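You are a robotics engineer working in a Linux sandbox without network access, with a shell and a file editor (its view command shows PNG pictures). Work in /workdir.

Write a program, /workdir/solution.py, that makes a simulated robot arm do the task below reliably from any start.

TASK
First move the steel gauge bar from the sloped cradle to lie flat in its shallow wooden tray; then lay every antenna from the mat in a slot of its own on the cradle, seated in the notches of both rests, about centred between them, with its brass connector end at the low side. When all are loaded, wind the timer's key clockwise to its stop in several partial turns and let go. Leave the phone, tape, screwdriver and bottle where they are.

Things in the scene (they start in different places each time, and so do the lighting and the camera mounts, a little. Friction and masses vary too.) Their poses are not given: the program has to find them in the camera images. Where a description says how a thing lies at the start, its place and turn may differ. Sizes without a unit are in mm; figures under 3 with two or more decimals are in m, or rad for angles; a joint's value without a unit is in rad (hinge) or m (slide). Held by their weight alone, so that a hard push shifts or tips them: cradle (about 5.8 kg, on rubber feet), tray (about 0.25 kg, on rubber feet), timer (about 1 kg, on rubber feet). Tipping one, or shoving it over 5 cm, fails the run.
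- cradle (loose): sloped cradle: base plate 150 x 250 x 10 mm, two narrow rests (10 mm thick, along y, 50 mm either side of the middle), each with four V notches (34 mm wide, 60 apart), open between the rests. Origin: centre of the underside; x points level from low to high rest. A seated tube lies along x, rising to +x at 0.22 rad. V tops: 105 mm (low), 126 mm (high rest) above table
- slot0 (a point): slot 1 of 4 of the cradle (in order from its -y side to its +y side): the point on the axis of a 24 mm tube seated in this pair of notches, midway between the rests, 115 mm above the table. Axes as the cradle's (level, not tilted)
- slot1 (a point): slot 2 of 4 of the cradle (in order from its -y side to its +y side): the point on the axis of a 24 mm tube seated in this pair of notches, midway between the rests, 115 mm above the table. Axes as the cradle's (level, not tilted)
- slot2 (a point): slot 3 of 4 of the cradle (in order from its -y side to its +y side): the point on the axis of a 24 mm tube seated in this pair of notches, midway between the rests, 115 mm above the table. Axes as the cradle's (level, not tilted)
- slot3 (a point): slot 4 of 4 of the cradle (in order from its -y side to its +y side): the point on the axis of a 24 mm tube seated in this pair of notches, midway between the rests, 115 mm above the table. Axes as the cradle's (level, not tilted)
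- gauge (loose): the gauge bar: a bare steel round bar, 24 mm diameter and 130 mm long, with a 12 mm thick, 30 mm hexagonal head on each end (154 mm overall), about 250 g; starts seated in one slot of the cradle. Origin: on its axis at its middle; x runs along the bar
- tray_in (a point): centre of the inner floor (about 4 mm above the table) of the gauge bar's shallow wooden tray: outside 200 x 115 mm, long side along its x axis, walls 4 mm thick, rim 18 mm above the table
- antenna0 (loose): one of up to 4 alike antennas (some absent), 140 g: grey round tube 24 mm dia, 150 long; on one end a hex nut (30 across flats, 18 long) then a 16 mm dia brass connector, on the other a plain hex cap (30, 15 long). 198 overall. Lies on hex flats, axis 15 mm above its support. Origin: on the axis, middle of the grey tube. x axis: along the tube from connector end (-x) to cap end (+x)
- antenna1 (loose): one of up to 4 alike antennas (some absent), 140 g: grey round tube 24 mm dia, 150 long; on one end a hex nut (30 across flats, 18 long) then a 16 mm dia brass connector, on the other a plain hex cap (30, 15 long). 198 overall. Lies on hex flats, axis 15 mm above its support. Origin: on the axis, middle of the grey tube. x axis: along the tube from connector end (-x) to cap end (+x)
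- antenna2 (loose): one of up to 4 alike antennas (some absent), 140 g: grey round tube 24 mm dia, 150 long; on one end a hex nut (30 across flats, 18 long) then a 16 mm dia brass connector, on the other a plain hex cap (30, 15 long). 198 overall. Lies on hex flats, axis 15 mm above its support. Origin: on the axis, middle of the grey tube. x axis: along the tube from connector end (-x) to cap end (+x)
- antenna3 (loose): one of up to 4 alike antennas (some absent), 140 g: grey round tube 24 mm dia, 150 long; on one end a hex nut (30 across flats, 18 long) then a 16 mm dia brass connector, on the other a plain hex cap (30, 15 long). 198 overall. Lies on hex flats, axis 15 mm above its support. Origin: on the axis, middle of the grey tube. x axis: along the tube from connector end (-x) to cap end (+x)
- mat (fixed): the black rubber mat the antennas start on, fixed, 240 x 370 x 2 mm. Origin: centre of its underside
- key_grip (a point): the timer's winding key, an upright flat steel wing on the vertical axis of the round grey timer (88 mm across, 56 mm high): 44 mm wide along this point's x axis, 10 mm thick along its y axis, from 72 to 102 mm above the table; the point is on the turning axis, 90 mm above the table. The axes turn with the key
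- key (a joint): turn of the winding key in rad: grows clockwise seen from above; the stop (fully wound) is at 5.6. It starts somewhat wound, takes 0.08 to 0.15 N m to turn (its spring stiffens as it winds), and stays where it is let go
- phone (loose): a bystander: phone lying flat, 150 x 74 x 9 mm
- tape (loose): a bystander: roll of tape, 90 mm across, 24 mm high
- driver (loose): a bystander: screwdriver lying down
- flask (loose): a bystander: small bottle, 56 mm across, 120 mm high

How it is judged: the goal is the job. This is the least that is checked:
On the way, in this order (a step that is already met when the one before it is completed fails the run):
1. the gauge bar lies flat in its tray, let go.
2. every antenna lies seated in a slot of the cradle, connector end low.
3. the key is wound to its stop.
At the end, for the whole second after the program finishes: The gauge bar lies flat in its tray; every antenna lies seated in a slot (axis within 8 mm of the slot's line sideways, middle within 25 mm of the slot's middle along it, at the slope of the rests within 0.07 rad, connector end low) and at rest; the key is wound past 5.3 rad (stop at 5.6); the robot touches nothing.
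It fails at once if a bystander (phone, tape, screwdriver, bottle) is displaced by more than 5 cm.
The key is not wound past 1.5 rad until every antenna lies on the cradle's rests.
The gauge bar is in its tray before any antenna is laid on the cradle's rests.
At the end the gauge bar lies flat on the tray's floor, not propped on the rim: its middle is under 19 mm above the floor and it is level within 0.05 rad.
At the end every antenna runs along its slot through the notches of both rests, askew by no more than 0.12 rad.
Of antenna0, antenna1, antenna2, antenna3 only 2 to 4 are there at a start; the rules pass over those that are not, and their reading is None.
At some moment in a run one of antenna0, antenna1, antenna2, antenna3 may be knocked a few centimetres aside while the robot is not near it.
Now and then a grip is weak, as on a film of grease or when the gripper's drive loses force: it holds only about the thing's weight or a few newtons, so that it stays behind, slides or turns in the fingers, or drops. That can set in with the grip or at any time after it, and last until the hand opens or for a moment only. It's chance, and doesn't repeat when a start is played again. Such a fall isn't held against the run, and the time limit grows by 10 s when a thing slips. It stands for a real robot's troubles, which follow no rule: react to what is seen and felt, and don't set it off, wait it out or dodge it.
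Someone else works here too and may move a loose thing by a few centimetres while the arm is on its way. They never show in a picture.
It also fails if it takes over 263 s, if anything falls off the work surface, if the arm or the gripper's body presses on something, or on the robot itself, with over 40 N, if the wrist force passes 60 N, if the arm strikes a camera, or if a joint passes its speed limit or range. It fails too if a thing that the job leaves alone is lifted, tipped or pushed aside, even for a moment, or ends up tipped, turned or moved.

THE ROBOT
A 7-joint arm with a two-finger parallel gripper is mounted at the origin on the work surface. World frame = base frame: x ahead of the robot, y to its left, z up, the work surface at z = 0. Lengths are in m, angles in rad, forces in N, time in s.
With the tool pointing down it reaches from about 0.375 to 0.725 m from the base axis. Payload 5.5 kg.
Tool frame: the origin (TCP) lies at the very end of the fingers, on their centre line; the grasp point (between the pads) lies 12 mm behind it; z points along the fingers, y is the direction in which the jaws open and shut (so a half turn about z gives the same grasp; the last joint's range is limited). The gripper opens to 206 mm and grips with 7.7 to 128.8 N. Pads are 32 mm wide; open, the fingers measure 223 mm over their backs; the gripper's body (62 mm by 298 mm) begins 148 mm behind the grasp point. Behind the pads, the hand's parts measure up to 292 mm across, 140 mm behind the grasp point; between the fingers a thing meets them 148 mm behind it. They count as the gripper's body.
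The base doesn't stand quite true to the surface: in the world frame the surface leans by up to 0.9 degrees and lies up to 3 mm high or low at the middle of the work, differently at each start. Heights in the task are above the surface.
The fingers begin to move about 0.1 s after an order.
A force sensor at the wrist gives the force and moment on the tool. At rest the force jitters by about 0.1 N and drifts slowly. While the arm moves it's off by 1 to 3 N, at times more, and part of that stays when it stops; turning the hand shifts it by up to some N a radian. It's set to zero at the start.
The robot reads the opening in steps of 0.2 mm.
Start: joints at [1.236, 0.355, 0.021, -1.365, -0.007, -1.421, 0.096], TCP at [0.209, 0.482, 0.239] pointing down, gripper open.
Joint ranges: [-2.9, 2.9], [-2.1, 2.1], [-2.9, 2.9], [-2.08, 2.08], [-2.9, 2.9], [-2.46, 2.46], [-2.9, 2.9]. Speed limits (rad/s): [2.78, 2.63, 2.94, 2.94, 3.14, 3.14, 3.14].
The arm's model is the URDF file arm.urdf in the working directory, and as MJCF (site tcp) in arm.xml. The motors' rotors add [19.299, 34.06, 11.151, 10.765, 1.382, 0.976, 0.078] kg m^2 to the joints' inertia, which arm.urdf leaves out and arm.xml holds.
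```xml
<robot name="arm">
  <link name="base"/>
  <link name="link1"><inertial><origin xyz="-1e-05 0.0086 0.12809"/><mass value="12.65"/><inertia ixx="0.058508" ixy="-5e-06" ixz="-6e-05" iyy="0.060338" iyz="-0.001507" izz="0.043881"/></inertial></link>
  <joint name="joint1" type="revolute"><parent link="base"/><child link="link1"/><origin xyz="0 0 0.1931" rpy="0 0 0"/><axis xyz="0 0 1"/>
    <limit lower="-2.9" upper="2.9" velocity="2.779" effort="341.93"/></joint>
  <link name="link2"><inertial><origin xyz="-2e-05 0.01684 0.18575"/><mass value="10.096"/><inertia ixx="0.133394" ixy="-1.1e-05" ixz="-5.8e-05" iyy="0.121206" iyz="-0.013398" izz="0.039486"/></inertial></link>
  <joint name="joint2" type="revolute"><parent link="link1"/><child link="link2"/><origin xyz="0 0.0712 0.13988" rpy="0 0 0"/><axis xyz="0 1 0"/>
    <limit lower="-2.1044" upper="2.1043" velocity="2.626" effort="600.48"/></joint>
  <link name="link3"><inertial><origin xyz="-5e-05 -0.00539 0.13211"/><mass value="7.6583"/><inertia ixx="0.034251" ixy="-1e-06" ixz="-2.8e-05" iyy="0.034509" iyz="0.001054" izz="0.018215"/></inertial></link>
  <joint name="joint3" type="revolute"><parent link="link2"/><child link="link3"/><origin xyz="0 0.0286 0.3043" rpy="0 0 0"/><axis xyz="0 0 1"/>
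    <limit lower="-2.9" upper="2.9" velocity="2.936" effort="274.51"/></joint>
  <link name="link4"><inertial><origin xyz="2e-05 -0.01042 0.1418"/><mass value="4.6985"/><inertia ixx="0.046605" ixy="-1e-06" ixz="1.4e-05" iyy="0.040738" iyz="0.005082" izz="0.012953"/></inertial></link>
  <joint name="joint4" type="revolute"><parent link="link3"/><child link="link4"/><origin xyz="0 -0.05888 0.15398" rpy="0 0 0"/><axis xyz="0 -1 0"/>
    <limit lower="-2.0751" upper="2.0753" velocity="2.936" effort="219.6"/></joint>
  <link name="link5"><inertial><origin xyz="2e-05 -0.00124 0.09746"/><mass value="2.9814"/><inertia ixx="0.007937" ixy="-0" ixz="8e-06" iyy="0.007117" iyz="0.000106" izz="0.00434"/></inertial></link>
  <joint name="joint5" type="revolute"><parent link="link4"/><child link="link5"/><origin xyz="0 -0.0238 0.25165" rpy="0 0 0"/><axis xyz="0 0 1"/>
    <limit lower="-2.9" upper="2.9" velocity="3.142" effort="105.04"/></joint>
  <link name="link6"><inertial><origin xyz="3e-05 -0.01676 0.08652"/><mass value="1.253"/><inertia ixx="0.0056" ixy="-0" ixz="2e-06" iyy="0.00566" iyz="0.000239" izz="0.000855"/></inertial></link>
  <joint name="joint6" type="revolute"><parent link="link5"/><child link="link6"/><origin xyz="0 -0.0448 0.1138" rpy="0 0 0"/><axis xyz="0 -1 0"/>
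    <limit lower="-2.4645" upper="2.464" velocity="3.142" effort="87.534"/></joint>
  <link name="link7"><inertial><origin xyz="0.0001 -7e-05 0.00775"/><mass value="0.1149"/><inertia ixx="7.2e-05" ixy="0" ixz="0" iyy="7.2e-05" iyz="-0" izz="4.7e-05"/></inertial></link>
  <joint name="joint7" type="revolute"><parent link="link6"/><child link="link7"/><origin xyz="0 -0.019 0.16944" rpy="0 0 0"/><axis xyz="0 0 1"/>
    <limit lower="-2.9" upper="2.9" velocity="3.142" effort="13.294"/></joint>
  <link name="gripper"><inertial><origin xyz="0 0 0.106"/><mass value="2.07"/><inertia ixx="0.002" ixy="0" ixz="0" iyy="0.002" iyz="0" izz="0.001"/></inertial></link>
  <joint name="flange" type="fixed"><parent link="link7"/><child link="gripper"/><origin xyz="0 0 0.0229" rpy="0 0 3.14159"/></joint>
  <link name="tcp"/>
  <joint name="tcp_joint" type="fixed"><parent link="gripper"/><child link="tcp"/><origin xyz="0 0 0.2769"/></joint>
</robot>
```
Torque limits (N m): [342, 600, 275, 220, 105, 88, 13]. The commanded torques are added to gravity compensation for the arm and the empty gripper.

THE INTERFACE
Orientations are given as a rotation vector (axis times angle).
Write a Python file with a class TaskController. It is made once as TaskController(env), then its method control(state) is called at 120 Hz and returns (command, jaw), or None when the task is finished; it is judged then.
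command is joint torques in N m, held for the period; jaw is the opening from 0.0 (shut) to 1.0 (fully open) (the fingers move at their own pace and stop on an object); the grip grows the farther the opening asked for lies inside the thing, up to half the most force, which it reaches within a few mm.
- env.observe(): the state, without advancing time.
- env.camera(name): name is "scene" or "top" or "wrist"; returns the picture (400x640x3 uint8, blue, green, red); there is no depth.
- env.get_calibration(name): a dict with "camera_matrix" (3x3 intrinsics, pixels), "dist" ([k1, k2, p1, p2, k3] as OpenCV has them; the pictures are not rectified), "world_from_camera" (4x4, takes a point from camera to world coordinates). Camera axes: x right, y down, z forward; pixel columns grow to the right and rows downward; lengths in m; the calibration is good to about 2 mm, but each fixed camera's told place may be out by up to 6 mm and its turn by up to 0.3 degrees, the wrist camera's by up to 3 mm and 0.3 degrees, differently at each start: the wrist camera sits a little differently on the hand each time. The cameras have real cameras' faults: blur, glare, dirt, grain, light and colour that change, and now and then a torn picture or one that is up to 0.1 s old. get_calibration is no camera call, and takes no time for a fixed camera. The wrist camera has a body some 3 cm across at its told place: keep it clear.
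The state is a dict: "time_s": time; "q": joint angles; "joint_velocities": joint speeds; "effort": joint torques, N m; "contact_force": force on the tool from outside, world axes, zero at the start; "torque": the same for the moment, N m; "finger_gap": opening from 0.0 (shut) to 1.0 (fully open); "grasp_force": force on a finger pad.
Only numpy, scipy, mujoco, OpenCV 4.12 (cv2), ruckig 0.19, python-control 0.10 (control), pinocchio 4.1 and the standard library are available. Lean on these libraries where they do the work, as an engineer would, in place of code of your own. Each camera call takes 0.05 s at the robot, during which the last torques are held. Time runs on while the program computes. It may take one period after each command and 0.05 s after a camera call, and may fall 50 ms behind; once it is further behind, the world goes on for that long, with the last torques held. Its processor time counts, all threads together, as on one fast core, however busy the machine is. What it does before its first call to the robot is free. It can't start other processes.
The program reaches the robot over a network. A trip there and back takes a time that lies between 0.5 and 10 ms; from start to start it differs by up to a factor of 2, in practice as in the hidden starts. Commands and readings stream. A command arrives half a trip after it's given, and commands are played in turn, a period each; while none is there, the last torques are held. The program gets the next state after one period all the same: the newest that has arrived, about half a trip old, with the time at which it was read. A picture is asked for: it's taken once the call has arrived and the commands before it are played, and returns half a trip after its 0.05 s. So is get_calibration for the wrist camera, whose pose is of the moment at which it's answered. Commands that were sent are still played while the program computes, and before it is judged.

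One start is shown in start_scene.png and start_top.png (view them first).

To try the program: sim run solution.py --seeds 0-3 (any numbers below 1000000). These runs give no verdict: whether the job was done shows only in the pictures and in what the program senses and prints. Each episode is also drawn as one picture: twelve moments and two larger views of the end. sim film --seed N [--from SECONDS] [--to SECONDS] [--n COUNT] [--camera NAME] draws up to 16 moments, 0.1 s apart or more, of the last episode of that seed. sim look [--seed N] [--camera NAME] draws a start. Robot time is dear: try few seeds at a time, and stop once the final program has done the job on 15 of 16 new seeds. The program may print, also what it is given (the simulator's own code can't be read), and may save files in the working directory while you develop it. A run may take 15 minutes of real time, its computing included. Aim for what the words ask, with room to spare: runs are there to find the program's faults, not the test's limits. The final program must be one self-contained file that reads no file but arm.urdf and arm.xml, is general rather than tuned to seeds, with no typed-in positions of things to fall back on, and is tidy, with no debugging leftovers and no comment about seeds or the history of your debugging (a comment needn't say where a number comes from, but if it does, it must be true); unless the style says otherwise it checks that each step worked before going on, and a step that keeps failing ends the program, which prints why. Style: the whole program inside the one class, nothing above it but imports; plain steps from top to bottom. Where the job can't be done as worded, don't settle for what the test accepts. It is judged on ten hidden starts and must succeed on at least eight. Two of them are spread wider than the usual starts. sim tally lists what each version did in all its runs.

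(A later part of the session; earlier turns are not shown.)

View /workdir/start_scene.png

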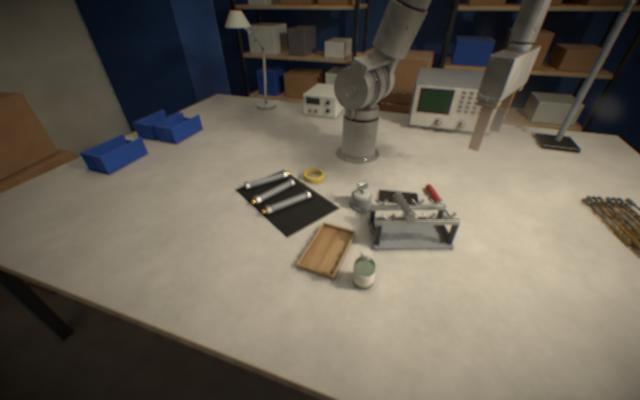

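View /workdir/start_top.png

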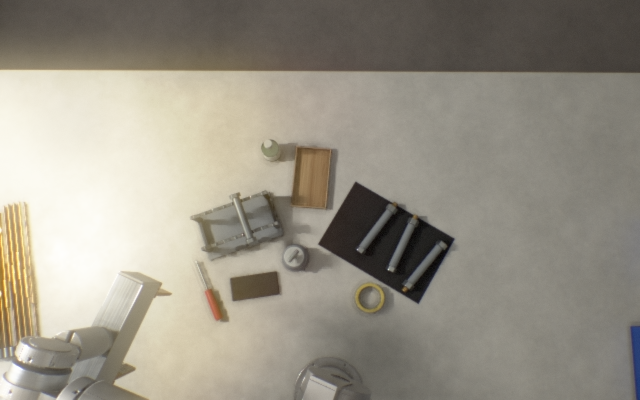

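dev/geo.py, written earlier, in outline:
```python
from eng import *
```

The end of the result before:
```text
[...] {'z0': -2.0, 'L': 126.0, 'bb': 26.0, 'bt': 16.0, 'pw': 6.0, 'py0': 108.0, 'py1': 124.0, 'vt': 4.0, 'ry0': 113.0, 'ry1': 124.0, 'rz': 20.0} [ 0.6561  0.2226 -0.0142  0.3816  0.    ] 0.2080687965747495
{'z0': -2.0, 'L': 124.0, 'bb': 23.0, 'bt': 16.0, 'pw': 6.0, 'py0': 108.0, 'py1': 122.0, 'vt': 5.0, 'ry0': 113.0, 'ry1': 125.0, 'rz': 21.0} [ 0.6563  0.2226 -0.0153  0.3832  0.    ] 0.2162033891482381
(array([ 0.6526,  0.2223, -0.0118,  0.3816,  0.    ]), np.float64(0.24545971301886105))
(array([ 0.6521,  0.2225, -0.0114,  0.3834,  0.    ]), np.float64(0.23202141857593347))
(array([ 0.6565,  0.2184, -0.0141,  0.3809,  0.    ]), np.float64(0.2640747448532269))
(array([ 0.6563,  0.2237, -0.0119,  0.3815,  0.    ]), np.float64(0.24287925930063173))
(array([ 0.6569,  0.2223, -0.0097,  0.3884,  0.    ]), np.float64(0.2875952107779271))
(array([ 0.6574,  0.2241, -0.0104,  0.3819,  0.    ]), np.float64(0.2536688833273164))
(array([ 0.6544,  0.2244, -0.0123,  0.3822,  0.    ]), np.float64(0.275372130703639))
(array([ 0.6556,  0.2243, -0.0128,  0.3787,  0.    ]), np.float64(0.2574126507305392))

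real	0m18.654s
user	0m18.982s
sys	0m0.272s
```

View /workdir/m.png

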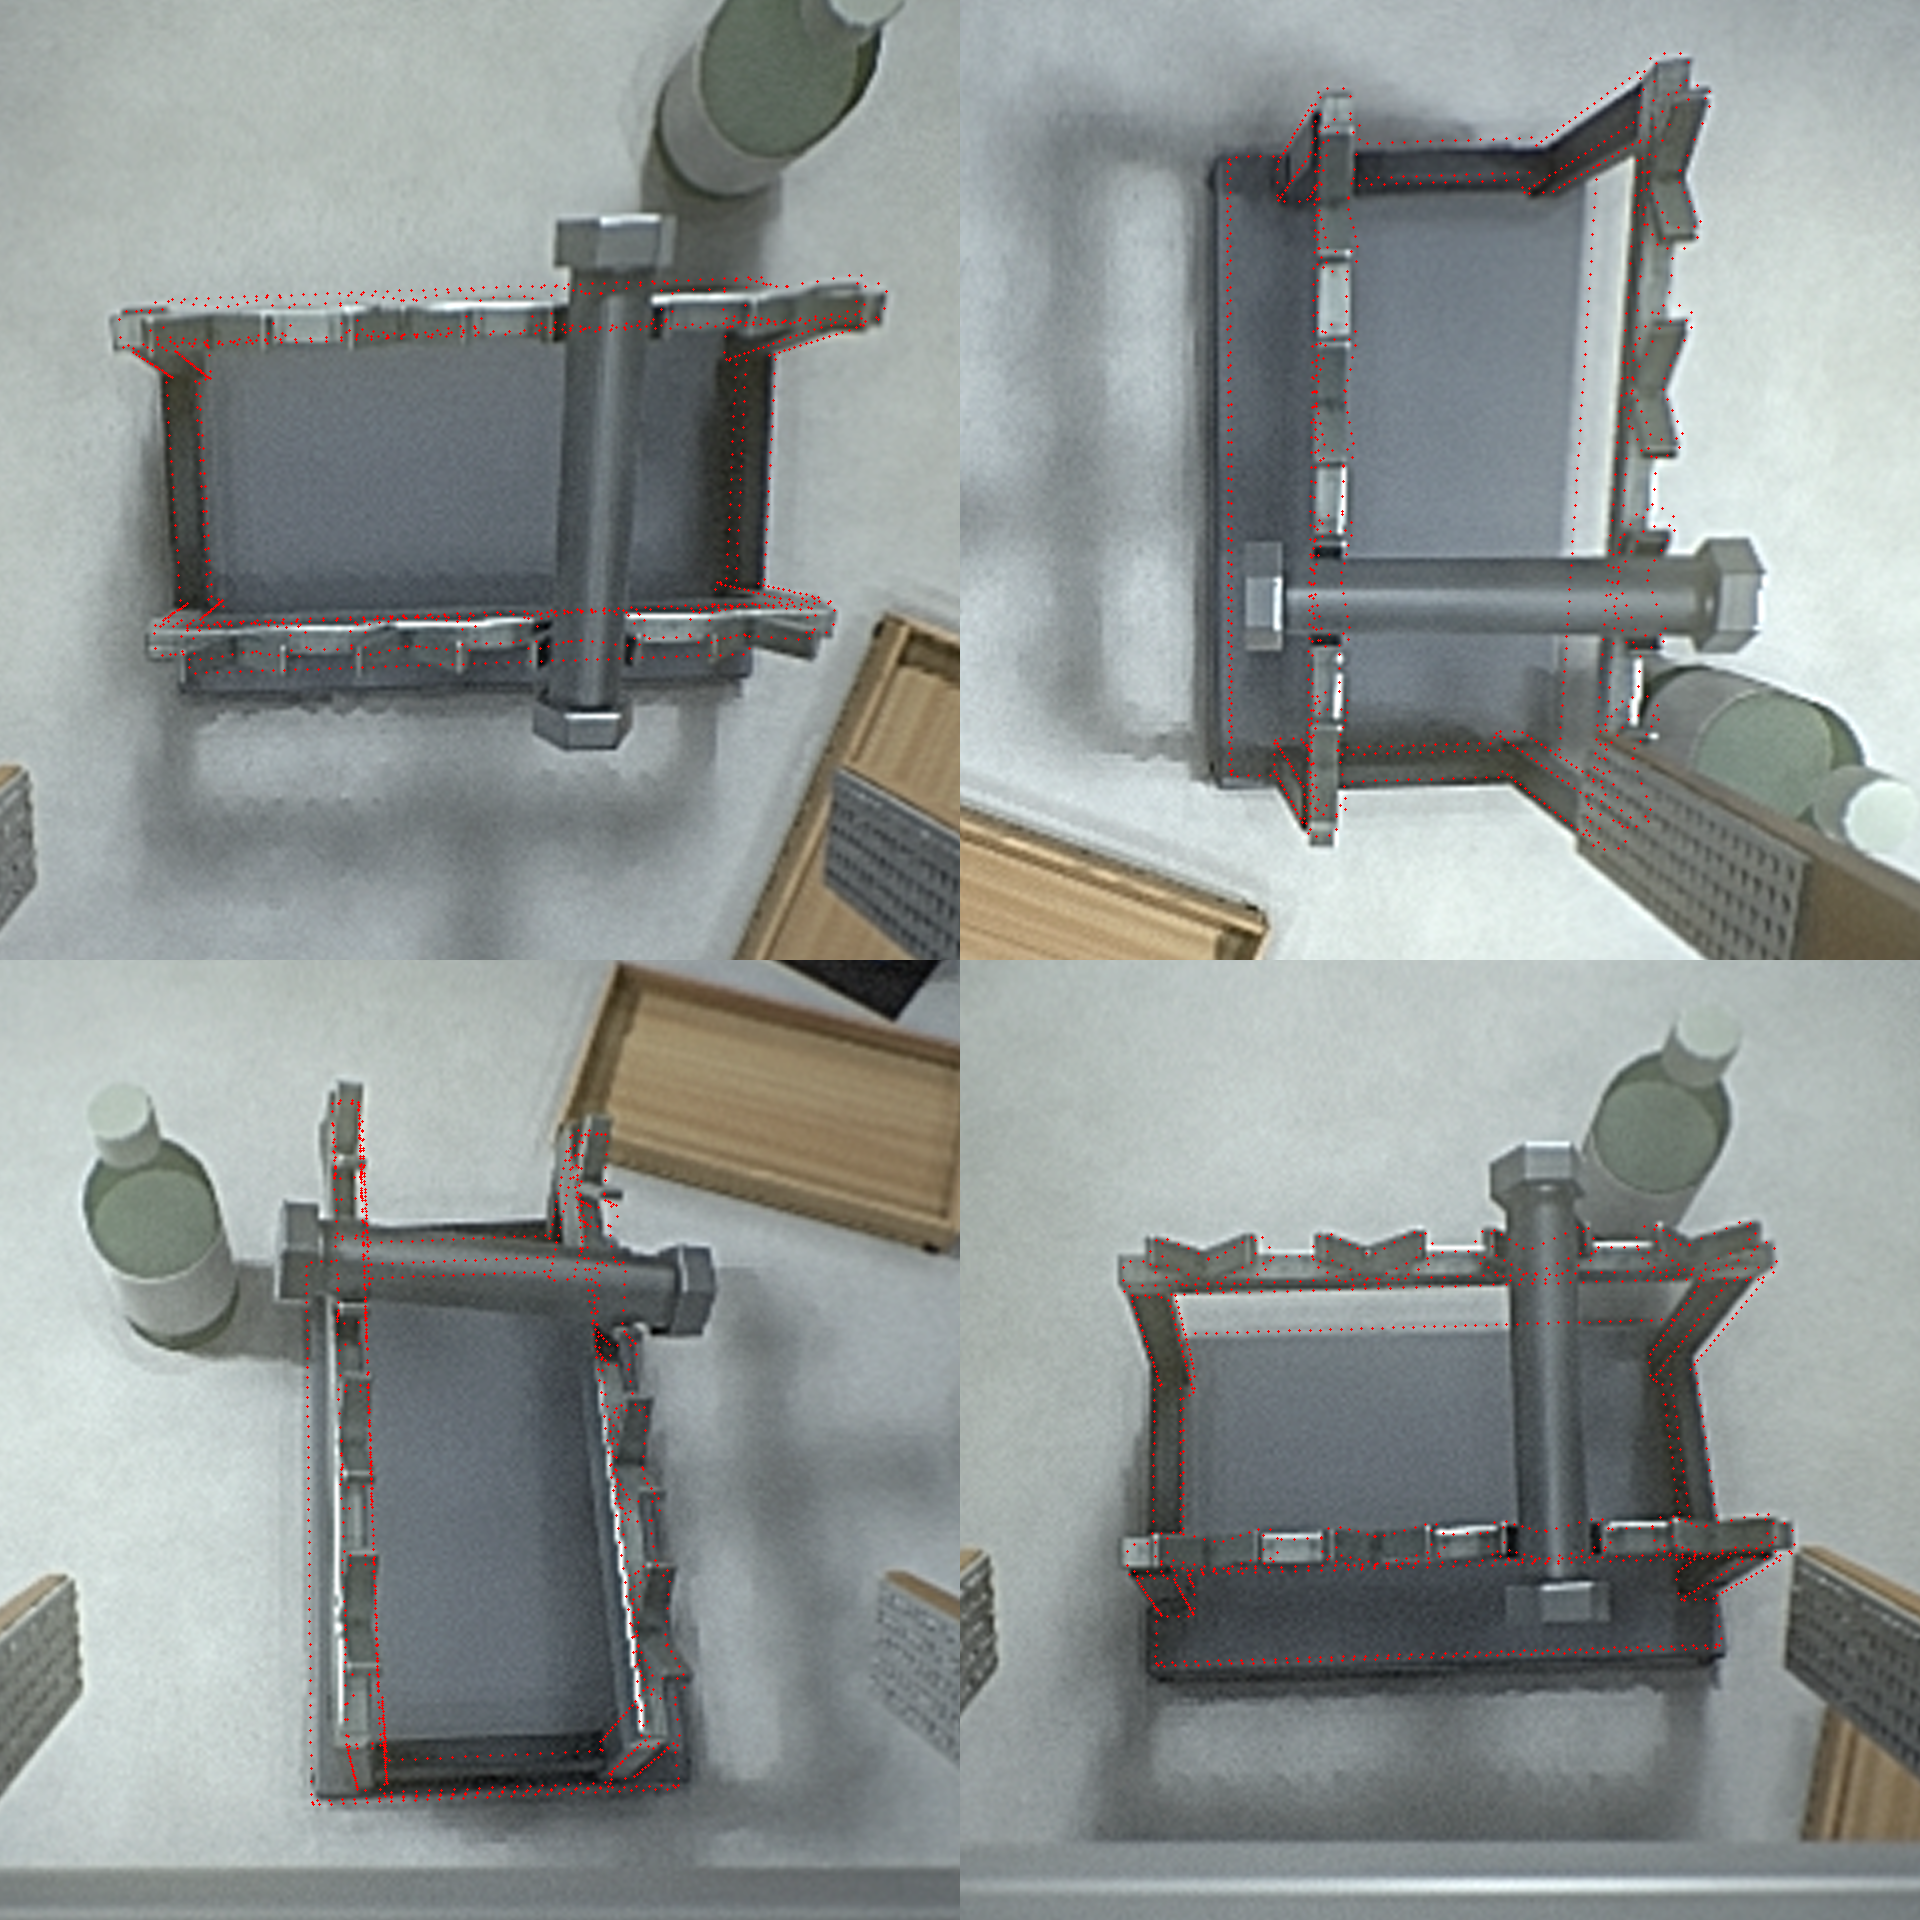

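```bash
cd /workdir; cat > dev/geo2.py <<'E'
from geo import *
from scipy.spatial.transform import Rotation as Rot
gm=model([rod(0,12,-65,65),rod(0,16.5,-77,-65),rod(0,16.5,65,77)])
Vc=V[:7]
r=max((refine(gm,[.655+dx,.19+dy,.115,.38,.22],Vc,[0,1,2,3,4]) for dx in(-.01,0,.01) for dy in(-.01,0,.01)),key=lambda r:r[1]);print(r)
T0=[v.T.copy() for v in V]
def mount(x):
    D=np.eye(4);D[:3,3]=x[:3]*.001;D[:3,:3]=Rot.from_rotvec(x[3:]*.003).as_matrix()
    for v,T in zip(V,T0): v.T=T@D;v.P=v.K@np.linalg.inv(v.T)[:3]
def joint(items,x,levels=(2,1,0)):
  for s in levels:
    mount(x);ol=[[outline(m,p,v) for v in vs] for m,p,vs in items]
    def ps(z): return [p+z[6+5*i:11+5*i]*[.001,.001,.001,.01,.01] for i,(m,p,vs) in enumerate(items)]
    def f(z):
        mount(z[:6]);return -sum(score(o,p,it[2],s) for o,p,it in zip(ol,ps(z),items))+1e-4*(z[:6]**2).sum()
    z=minimize(f,np.r_[x,np.zeros(5*len(items))],method='BFGS',options=dict(eps=.15,maxiter=40),jac=lambda z:np.array([(f(z+d)-f(z-d))/.3 for d in np.eye(len(z))*.15])).x
    x=z[:6];items=[(m,p,vs) for (m,_,vs),p in zip(items,ps(z))];print(x,[i[1] for i in items],f(z))
  return items,x
items,x=joint([(gm,r[0],Vc)],np.zeros(6));gp=items[0][1]
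pose=np.r_[gp[:2]+.03*np.array([-np.sin(gp[3]),np.cos(gp[3])]),gp[2]-.115,gp[3],0]
m=cradle(g)
o=[crop(draw(m,pose,v,4,draw(gm,gp,v,4,col=(0,255,0))),v,pose,4,480) for v in (V[1],V[2],V[4],V[6])]
cv2.imwrite('m.png',np.vstack([np.hstack(o[:2]),np.hstack(o[2:])]))
pickle.dump((x,gp,pose),open('data/geo.pk','wb'))
E
time python dev/geo2.py
```

View /workdir/m.png

```text
(array([0.6626, 0.194 , 0.1078, 0.3862, 0.2549]), np.float64(0.3381546583144864))
[ 1.1265 -1.0077 -0.0365  0.8921  1.1466 -0.153 ] [array([0.6638, 0.1925, 0.1087, 0.3839, 0.2509])] -0.20104006815495704
[ 1.803  -1.4963  0.4462  0.8237  1.0617 -0.0526] [array([0.6636, 0.1927, 0.1124, 0.3865, 0.2247])] -0.30135886146946866
[ 1.6513 -1.4078 -1.3044  0.6673  1.2189 -0.2373] [array([0.6639, 0.1927, 0.1137, 0.3819, 0.212 ])] -0.4241146307571054

real	0m2.425s
user	0m2.841s
sys	0m0.280s
```

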